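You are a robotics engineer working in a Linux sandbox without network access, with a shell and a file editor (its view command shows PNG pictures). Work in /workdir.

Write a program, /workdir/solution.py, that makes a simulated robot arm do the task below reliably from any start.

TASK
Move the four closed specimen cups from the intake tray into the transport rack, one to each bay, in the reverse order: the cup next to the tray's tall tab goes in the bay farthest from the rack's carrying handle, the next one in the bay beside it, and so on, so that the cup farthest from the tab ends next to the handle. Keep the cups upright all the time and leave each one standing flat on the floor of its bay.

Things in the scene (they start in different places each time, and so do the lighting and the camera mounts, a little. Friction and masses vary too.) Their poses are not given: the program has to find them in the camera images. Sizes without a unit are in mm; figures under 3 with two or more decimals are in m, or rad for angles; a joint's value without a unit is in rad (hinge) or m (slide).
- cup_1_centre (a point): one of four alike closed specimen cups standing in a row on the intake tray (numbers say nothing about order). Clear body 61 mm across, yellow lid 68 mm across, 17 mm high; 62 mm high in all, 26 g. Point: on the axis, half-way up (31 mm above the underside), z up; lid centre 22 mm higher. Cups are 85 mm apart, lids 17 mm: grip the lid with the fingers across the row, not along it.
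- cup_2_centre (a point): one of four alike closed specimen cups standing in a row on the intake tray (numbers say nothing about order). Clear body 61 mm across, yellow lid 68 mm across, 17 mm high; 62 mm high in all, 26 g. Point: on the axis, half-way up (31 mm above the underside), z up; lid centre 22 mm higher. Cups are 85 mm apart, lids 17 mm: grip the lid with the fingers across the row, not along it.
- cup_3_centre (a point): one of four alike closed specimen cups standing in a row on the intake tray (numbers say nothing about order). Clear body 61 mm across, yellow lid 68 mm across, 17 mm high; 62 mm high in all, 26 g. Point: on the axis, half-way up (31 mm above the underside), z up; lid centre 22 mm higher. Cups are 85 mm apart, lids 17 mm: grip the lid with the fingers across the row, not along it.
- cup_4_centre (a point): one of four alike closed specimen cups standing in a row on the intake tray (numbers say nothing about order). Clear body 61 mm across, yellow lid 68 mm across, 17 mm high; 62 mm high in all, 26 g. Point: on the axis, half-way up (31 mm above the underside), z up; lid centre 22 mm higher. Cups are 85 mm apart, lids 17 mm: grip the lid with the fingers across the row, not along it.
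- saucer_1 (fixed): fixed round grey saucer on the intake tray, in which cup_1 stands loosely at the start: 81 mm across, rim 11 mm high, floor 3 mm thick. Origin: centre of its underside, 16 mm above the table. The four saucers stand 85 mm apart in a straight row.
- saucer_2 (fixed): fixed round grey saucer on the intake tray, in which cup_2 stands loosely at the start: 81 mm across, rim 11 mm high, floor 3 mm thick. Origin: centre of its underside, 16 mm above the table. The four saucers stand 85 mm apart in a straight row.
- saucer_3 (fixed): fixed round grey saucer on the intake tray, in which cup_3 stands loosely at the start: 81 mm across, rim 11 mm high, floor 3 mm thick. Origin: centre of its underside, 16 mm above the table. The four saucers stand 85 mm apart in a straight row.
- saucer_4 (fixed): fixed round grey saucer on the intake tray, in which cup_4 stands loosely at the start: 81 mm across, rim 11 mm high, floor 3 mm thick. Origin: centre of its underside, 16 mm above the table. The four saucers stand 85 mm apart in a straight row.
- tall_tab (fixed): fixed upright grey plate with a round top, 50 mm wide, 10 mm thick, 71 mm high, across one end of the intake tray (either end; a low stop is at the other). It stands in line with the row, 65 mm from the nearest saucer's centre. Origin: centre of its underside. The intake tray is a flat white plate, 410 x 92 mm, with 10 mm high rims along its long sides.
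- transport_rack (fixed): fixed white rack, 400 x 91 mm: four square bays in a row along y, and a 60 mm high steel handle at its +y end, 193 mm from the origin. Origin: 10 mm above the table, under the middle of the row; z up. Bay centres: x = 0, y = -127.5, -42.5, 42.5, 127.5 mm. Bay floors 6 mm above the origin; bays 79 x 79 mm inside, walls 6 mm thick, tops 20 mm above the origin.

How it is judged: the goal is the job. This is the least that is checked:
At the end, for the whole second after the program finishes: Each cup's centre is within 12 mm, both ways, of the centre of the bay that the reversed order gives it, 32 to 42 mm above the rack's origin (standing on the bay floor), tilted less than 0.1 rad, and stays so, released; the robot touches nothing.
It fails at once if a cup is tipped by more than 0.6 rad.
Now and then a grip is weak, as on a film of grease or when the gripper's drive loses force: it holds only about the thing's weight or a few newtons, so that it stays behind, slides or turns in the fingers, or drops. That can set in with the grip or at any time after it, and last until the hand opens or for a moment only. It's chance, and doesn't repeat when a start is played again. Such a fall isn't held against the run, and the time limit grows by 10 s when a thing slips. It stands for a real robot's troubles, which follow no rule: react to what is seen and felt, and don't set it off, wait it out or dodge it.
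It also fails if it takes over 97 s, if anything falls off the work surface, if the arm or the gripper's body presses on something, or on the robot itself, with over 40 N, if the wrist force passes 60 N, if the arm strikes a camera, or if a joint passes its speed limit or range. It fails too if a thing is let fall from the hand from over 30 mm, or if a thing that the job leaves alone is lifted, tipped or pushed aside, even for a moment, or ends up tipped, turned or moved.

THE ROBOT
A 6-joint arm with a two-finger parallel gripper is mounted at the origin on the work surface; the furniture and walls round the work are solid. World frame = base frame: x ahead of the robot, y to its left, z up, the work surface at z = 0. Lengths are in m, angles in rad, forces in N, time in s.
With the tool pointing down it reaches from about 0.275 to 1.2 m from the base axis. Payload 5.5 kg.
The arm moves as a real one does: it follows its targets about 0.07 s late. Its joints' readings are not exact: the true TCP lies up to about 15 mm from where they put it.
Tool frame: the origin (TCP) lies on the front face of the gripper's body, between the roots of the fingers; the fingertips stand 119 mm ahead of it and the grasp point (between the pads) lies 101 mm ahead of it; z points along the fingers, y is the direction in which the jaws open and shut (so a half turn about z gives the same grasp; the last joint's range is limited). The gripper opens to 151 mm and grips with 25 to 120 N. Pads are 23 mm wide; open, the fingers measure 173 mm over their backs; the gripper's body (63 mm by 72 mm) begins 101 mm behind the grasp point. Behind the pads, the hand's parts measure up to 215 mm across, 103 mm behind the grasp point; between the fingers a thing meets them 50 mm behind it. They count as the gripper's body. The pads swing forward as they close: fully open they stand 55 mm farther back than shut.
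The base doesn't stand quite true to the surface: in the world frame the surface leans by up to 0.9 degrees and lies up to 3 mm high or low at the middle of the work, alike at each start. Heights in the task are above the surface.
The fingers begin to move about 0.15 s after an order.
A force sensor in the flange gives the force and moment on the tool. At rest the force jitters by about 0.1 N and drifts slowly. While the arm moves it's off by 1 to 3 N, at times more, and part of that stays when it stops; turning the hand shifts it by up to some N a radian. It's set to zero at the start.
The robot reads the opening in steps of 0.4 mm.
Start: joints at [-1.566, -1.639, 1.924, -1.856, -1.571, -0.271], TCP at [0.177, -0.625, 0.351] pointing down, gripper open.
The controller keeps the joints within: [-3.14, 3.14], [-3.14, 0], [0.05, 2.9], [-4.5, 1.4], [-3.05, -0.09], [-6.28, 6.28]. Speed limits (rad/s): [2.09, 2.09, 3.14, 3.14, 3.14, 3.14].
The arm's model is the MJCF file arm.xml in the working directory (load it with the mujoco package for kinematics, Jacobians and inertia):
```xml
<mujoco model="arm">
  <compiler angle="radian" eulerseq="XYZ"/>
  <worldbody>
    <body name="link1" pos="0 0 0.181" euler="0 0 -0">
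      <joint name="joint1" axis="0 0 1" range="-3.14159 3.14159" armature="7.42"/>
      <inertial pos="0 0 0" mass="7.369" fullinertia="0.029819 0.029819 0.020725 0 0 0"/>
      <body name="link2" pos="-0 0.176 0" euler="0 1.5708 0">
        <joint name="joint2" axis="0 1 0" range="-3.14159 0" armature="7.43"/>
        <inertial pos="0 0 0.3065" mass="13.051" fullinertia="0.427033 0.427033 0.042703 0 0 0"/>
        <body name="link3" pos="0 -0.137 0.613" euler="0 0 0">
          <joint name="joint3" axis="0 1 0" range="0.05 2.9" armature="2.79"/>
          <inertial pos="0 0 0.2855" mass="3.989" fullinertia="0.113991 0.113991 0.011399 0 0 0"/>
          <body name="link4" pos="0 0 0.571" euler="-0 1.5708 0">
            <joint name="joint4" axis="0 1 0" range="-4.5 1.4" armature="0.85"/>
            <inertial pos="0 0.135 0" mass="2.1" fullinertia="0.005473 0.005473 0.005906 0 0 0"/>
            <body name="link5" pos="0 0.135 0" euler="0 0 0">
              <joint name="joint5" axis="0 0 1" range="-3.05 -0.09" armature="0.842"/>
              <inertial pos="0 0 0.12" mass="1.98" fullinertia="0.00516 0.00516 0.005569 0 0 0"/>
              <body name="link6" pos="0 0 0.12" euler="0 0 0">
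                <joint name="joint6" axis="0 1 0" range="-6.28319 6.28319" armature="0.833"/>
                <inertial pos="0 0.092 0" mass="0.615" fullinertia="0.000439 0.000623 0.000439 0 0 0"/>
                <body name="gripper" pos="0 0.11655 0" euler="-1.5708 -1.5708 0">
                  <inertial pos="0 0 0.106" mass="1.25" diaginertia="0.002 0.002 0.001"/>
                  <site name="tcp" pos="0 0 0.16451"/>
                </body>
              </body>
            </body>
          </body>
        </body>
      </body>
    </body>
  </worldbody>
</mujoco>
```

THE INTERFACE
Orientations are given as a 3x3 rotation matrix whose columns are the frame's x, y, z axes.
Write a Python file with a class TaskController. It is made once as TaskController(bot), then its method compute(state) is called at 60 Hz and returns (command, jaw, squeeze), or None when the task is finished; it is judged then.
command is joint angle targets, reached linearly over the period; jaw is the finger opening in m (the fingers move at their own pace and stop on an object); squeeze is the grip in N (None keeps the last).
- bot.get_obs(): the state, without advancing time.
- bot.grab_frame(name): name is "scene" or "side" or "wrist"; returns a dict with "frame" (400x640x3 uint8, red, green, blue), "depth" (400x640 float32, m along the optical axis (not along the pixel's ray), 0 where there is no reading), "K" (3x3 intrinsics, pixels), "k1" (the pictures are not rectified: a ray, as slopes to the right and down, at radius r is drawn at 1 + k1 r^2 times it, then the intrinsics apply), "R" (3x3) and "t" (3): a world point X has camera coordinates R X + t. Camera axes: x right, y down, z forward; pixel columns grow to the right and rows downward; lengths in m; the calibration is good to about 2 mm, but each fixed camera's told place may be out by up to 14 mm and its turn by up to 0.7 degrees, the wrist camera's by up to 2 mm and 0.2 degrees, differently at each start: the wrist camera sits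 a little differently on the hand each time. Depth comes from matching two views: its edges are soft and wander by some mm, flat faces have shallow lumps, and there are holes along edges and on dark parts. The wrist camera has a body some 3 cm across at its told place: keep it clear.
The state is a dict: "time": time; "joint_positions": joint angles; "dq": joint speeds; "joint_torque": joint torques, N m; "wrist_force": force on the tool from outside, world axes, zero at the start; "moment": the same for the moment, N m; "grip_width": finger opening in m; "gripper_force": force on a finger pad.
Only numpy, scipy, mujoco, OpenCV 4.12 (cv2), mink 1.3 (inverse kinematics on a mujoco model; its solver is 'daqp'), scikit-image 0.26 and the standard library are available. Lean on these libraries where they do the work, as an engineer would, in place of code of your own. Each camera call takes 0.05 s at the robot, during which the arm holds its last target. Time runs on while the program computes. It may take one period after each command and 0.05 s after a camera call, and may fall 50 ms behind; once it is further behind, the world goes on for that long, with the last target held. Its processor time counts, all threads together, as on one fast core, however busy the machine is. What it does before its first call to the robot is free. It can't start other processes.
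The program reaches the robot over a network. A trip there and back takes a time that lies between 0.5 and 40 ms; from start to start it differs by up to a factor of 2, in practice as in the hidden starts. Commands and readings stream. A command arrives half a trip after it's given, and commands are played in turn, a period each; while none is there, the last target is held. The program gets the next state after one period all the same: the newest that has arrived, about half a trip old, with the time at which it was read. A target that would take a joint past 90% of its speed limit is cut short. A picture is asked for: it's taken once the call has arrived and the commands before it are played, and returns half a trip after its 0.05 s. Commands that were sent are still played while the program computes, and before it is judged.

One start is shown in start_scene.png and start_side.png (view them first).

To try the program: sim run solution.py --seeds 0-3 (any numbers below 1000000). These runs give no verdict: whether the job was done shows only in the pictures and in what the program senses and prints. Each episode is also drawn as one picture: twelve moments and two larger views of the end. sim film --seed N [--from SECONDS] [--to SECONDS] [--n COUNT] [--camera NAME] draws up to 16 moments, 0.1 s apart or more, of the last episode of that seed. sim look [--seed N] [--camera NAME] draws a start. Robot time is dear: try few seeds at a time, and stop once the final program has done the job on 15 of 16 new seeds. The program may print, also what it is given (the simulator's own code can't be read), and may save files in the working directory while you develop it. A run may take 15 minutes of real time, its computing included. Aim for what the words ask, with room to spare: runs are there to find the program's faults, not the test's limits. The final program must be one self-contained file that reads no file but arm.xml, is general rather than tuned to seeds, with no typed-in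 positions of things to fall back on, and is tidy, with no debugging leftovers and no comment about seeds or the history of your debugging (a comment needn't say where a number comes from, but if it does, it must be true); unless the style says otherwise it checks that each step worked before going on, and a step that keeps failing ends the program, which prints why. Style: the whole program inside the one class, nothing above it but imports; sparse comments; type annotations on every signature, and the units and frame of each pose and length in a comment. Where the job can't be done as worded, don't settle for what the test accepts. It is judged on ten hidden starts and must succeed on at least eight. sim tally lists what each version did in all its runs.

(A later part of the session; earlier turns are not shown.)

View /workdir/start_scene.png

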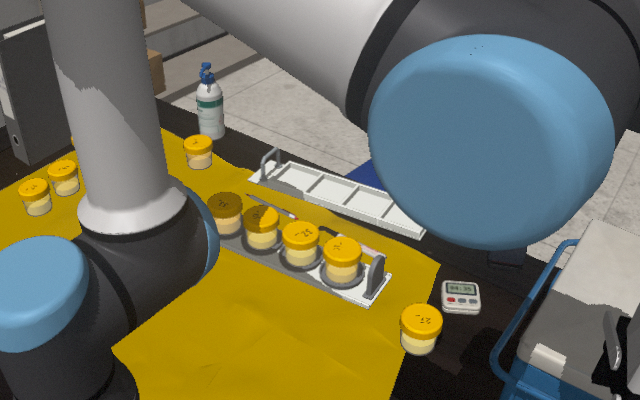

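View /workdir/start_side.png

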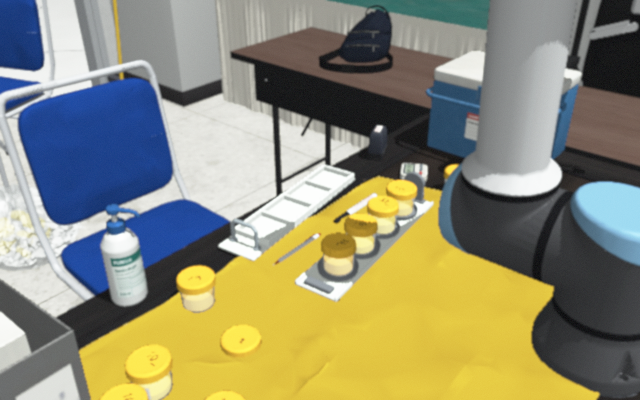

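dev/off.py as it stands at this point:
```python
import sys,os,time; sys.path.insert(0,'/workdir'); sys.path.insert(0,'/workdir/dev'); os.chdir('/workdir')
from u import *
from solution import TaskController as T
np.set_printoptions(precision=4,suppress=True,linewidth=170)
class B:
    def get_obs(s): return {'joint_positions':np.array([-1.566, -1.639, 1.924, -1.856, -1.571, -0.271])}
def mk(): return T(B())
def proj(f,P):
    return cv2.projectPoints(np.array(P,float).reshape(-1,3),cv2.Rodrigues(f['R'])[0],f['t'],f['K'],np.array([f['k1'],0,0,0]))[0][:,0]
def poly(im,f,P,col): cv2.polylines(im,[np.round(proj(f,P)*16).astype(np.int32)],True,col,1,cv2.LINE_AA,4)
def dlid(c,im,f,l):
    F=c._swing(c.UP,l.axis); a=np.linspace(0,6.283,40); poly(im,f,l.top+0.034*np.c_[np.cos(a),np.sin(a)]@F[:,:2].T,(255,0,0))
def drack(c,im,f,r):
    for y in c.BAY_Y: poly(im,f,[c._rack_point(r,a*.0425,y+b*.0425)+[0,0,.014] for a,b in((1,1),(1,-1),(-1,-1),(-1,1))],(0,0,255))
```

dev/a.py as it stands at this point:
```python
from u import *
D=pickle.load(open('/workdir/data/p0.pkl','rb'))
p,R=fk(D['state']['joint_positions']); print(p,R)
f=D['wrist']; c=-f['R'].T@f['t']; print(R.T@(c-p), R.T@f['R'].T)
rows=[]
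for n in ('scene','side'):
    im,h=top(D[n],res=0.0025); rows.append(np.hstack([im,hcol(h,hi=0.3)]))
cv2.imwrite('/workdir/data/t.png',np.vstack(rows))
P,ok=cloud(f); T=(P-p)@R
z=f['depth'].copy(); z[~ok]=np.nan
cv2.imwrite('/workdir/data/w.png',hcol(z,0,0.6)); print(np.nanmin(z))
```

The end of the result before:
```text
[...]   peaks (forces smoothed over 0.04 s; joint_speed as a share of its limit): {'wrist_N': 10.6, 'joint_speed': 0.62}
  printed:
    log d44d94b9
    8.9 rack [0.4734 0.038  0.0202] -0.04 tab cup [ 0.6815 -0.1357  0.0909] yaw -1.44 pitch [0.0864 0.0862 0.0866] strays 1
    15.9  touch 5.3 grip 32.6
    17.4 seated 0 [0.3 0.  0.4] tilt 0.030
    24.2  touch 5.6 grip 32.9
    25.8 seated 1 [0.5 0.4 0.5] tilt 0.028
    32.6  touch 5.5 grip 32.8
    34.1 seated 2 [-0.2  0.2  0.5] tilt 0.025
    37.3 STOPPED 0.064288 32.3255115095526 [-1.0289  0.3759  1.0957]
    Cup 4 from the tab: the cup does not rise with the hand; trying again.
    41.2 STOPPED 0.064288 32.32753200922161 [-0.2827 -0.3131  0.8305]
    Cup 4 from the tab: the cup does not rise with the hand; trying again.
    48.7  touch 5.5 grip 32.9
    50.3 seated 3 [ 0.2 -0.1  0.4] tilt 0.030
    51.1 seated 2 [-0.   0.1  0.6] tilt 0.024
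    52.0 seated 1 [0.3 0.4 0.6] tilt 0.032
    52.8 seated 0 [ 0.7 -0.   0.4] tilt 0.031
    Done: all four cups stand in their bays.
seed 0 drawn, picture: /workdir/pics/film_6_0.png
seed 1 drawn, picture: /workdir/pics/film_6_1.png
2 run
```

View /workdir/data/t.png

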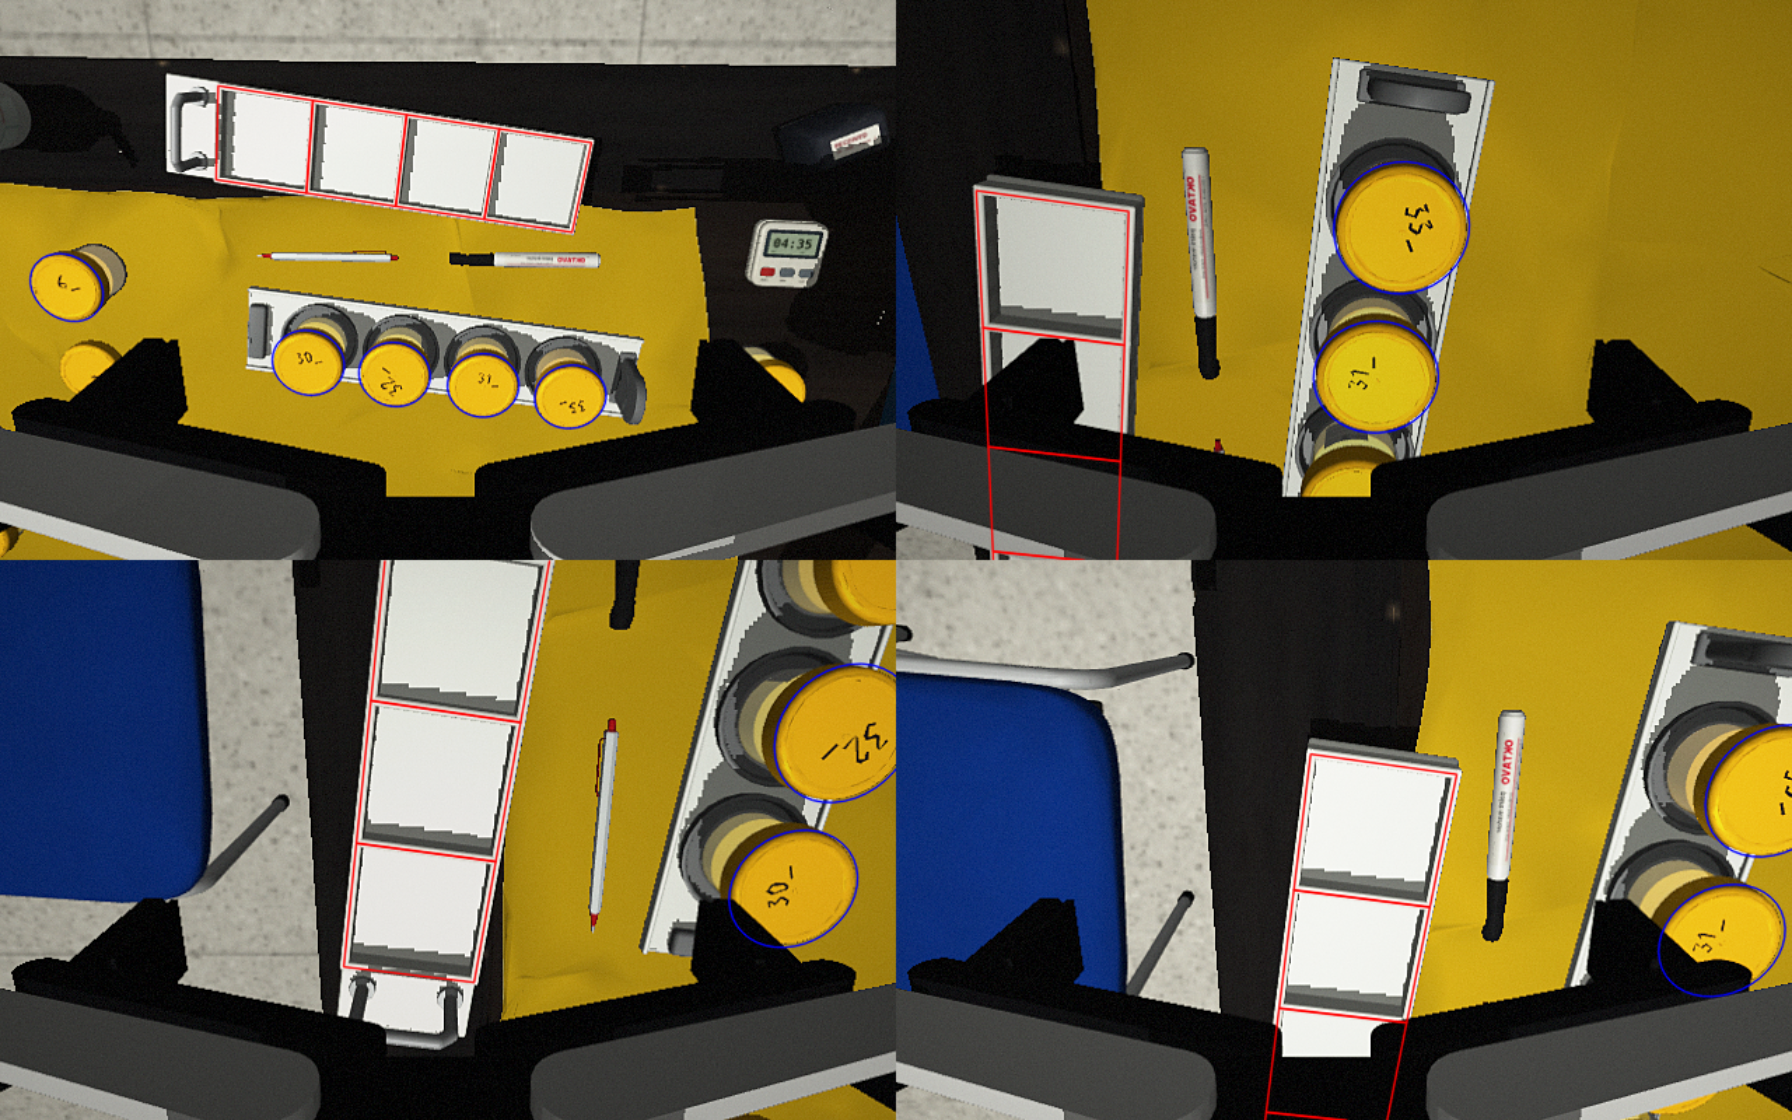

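```bash
cd /workdir/dev; cat > lg.py <<'E'
from off import *
D=pickle.load(open(f'data/r_{sys.argv[1]}.pkl','rb')); L=np.array(D['log']); a,b,st=float(sys.argv[2]),float(sys.argv[3]),int(sys.argv[4])
print(L[(L[:,0]>a)&(L[:,0]<b)][::st])
for e in D['ev']:
    if a<e[0]<b and not isinstance(e[1],str): print(e)
E
python lg.py d44d94b9 10.5 16.6 4; cat > sh.py <<'E'
from off import *
D=pickle.load(open(f'data/r_{sys.argv[1]}.pkl','rb')); a,b=float(sys.argv[2]),float(sys.argv[3]); c=mk(); ims=[]
for f in D['shots']:
    if a<f['time']<b:
        im=f['frame'][...,::-1].copy(); v=c._unproject(f)
        for l in c._find_lids(v,v.xyz[...,2]): dlid(c,im,f,l)
        cv2.putText(im,'%.1f'%f['time'],(5,20),0,.7,(0,0,255),2); ims.append(im)
ims=ims[:12]
while len(ims)%3: ims.append(ims[0]*0)
cv2.imwrite('data/t.png',np.vstack([np.hstack(ims[i:i+3]) for i in range(0,len(ims),3)]))
E
python sh.py d44d94b9 0 20
```

View /workdir/data/t.png

View /workdir/pics/film_6_1.png

```text
[[10.5167  0.1309  0.     -0.007  -1.2373 -0.8922  0.6812 -0.1389  0.2268  0.096 ]
 [10.5833  0.1203  0.     -0.0609  0.3442 -2.2304  0.6812 -0.139   0.2246  0.096 ]
 [10.65    0.1082  0.     -0.4602 -0.0717 -2.1775  0.6812 -0.139   0.2246  0.096 ]
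 [10.7167  0.0968  0.     -0.6877 -0.2966 -0.7239  0.6812 -0.139   0.2246  0.096 ]
 [10.7833  0.096   0.     -0.069   0.2597  0.0953  0.6812 -0.139   0.2238  0.096 ]
 [10.85    0.096   0.     -0.2869  0.2013  0.8005  0.6812 -0.139   0.2208  0.096 ]
 [10.9167  0.096   0.     -0.1191  0.1945  1.0064  0.6812 -0.139   0.2149  0.096 ]
 [10.9833  0.096   0.     -0.2384 -0.2147  1.8627  0.6812 -0.139   0.2067  0.096 ]
 [11.05    0.096   0.     -0.8325 -0.0615  1.9208  0.6812 -0.139   0.1971  0.096 ]
 [11.1167  0.096   0.     -0.1217 -0.2417  0.8865  0.6812 -0.139   0.1875  0.096 ]
 [11.1833  0.096   0.     -0.5689  0.2187  0.379   0.6812 -0.139   0.1793  0.096 ]
 [11.25    0.096   0.      0.1143  0.2455 -0.2003  0.6812 -0.139   0.1734  0.096 ]
 [11.3167  0.096   0.     -0.2567  1.5362 -0.3003  0.6812 -0.139   0.1704  0.096 ]
 [11.3833  0.096   0.      0.0615  0.1563 -0.4601  0.6812 -0.139   0.1696  0.096 ]
 [11.45    0.096   0.     -0.1986 -0.4656 -0.7364  0.6812 -0.139   0.1696  0.05  ]
 [11.5167  0.096   0.      0.0106 -0.4908  0.2524  0.6812 -0.139   0.1696  0.05  ]
 [11.5833  0.096   0.      0.2795 -0.2559  0.2784  0.6812 -0.139   0.1696  0.05  ]
 [11.65    0.0909  0.     -0.0035 -0.3119 -0.2585  0.6812 -0.139   0.1696  0.05  ]
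 [11.7167  0.0804  0.     -0.1437 -0.5283 -0.1834  0.6812 -0.139   0.1696  0.05  ]
 [11.7833  0.0698  0.     -0.1393 -0.518  -0.383   0.6812 -0.139   0.1696  0.05  ]
 [11.85    0.0643 32.4039 -0.1032 -1.3253  2.8132  0.6812 -0.139   0.1696  0.05  ]
 [11.9167  0.0643 32.3863 -0.2368 -0.5766  3.4955  0.6812 -0.139   0.1696  0.05  ]
 [11.9833  0.0643 32.3877  0.3457 -0.7603  3.3168  0.6812 -0.139   0.1717  0.05  ]
 [12.05    0.0643 32.2975 -0.158  -0.797  -1.071   0.6812 -0.139   0.1766  0.05  ]
 [12.1167  0.0643 32.3115 -0.2623  0.3125 -1.4693  0.6812 -0.139   0.1776  0.05  ]
 [12.1833  0.0643 32.3053 -0.358  -0.0687  1.162   0.6812 -0.139   0.1776  0.05  ]
 [12.25    0.0643 32.3067 -0.308   0.3046  0.1653  0.6812 -0.139   0.1776  0.05  ]
 [12.4083  0.0643 32.3077 -0.7744 -0.1509 -0.0126  0.6812 -0.139   0.1794  0.05  ]
 [12.475   0.0643 32.3109 -0.5189 -0.048  -1.1131  0.6812 -0.139   0.1862  0.05  ]
 [12.5417  0.0643 32.3198 -0.8804 -0.0914 -2.3102  0.6812 -0.139   0.193   0.05  ]
 [12.6083  0.0643 32.3145 -0.5259  0.3677  0.1863  0.6812 -0.139   0.1948  0.05  ]
 [12.675   0.0643 32.3093  0.0278  0.271   2.7124  0.6812 -0.139   0.1948  0.05  ]
 [12.7417  0.0643 32.3121 -0.6249 -0.4675  0.594   0.6812 -0.139   0.1948  0.05  ]
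 [12.9083  0.0643 32.3138 -0.3417 -0.0632 -0.7024  0.6808 -0.1391  0.195   0.05  ]
 [12.975   0.0643 32.3144  0.2966 -0.2376 -0.7296  0.6796 -0.1393  0.1957  0.05  ]
 [13.0417  0.0643 32.3134 -0.3602 -0.0421 -0.0798  0.6795 -0.1393  0.1958  0.05  ]
 [13.1083  0.0643 32.3132 -0.6527  0.1455 -0.0578  0.6781 -0.1393  0.1958  0.05  ]
 [13.175   0.0643 32.3138  0.396   0.2461 -0.3393  0.6727 -0.14    0.1958  0.05  ]
 [13.2417  0.0643 32.3143  2.3009  0.3651 -0.3032  0.6624 -0.1408  0.1957  0.05  ]
 [13.3083  0.0643 32.3152  2.6353  0.502  -0.4185  0.6469 -0.141   0.1955  0.05  ]
 [13.375   0.0643 32.3156  2.1805  0.5145 -0.0601  0.6265 -0.1408  0.1953  0.05  ]
 [13.4417  0.0643 32.3153  0.6018 -1.0388 -0.9921  0.6024 -0.1405  0.1951  0.05  ]
 [13.5083  0.0643 32.3149  0.9897 -0.2948 -0.0283  0.576  -0.1401  0.1948  0.05  ]
 [13.575   0.0643 32.3142 -0.0421 -0.8455  0.0118  0.549  -0.1396  0.1945  0.05  ]
 [13.6417  0.0643 32.3136  0.1071 -0.3347 -1.1589  0.5233 -0.136   0.1942  0.05  ]
 [13.7083  0.0643 32.3126 -1.9226 -2.1531 -0.7896  0.503  -0.125   0.1939  0.05  ]
 [13.775   0.0643 32.3123 -2.5101 -3.6767  0.2203  0.4883 -0.1126  0.1935  0.05  ]
 [13.8417  0.0643 32.3132 -2.634  -0.671  -1.5549  0.4779 -0.1028  0.1933  0.05  ]
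 [13.9083  0.0643 32.3128 -2.1266  0.0227 -0.4959  0.4713 -0.0966  0.1931  0.05  ]
 [13.975   0.0643 32.3124 -2.1151  0.9516  0.1981  0.4682 -0.0937  0.193   0.05  ]
 [14.0417  0.0643 32.3123 -1.9964  0.3793  0.3949  0.4674 -0.093   0.193   0.05  ]
 [14.1083  0.0643 32.3124 -1.6318 -0.0546 -0.1291  0.4674 -0.093   0.193   0.05  ]
 [14.175   0.0643 32.3121 -0.9627 -0.2003 -0.0103  0.4674 -0.093   0.193   0.05  ]
 [14.2417  0.0643 32.3124 -0.7572 -0.1519 -0.152   0.4674 -0.093   0.193   0.05  ]
 [14.4083  0.0643 32.3127 -1.0761 -0.3825 -0.493   0.4675 -0.0931  0.193   0.05  ]
 [14.475   0.0643 32.3124 -1.0099 -0.332  -0.4529  0.4676 -0.0931  0.193   0.05  ]
 [14.5417  0.0643 32.3123 -0.8547 -0.2663 -0.1261  0.4676 -0.0931  0.1925  0.05  ]
 [14.6083  0.0643 32.3116 -1.1447 -0.2673  0.1804  0.4676 -0.0931  0.1897  0.05  ]
 [14.675   0.0643 32.3102 -0.5943 -0.2981  0.579   0.4676 -0.0931  0.1845  0.05  ]
 [14.7417  0.0643 32.3102 -1.1093 -0.8658  1.2303  0.4676 -0.0931  0.1784  0.05  ]
 [14.8083  0.0643 32.3118 -0.8516 -0.522  -0.1936  0.4676 -0.0931  0.1732  0.05  ]
 [14.875   0.0643 32.314  -0.8503 -0.5747 -0.1837  0.4676 -0.0931  0.1704  0.05  ]
 [14.9417  0.0643 32.3162 -1.6456 -0.6662 -1.3428  0.4676 -0.0931  0.1698  0.05  ]
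 [15.0083  0.0643 32.316  -0.9682 -1.4039 -0.9261  0.4676 -0.0931  0.1698  0.05  ]
 [15.075   0.0643 32.3145 -0.8292 -0.5792 -0.4568  0.4676 -0.0931  0.1698  0.05  ]
 [15.1417  0.0643 32.3141 -1.0608 -1.0445  0.0762  0.4676 -0.0931  0.1697  0.05  ]
 [15.2083  0.0643 32.3139 -1.3144 -1.087  -0.0339  0.4676 -0.0931  0.1692  0.05  ]
 [15.275   0.0643 32.3137 -1.4669 -0.4653 -0.4008  0.4676 -0.0931  0.1686  0.05  ]
 [15.3417  0.0643 32.3136 -0.8888 -0.8211 -0.6277  0.4676 -0.0931  0.1681  0.05  ]
 [15.4083  0.0643 32.3142 -0.8865 -0.6858 -0.111   0.4676 -0.0931  0.1676  0.05  ]
 [15.475   0.0643 32.3142 -0.9699 -0.947   0.0014  0.4676 -0.0931  0.167   0.05  ]
 [15.5417  0.0643 32.3137 -0.9905 -0.6411 -0.3684  0.4676 -0.0931  0.1665  0.05  ]
 [15.6083  0.0643 32.3139 -1.1489 -0.6038 -0.4164  0.4676 -0.0931  0.166   0.05  ]
 [15.675   0.0643 32.3137 -1.3684 -0.633  -0.1004  0.4676 -0.0931  0.1654  0.05  ]
 [15.7417  0.0643 32.3139 -1.4838 -0.0717 -0.3567  0.4676 -0.0931  0.1649  0.05  ]
 [15.8083  0.0643 32.3143 -1.1096 -0.0466 -0.3949  0.4676 -0.0931  0.1644  0.05  ]
 [15.875   0.0643 32.314  -1.5687 -0.5671 -0.3267  0.4676 -0.0931  0.1638  0.05  ]
 [15.9417  0.0643 32.9345 -3.8033  0.733  10.5285  0.4675 -0.0931  0.1645  0.096 ]
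 [16.0083  0.0643 32.3625 -1.3812 -0.7124  1.0355  0.4675 -0.0931  0.1645  0.096 ]
 [16.075   0.0643 32.3366 -1.5373 -0.6542  0.4341  0.4675 -0.0931  0.1645  0.096 ]
 [16.1417  0.0694  0.     -1.6508 -0.6929  0.2548  0.4675 -0.0931  0.1645  0.096 ]
 [16.2083  0.08    0.     -1.6521 -0.9398  0.3307  0.4675 -0.0931  0.1645  0.096 ]
 [16.275   0.0906  0.     -1.5521 -0.7737  0.6001  0.4675 -0.0931  0.1645  0.096 ]
 [16.3417  0.096   0.     -1.4123 -0.8648  0.1621  0.4675 -0.0931  0.1651  0.096 ]
 [16.4083  0.096   0.     -1.5892 -0.8283  0.1676  0.4675 -0.0931  0.1702  0.096 ]
 [16.475   0.096   0.     -1.7799 -0.4557 -2.5878  0.4675 -0.0931  0.181   0.096 ]
 [16.5417  0.096   0.     -1.7367 -0.5437 -2.361   0.4675 -0.0931  0.1947  0.096 ]]
(12.2667, array([ 0.0001, -0.0014,  0.0811]), array([-0., -0., -1.]))
(12.775, array([-0.0001, -0.0017,  0.0811]), array([-0., -0., -1.]))
(14.2417, array([-0.0003, -0.0016,  0.0812]), array([-0., -0., -1.]))
```

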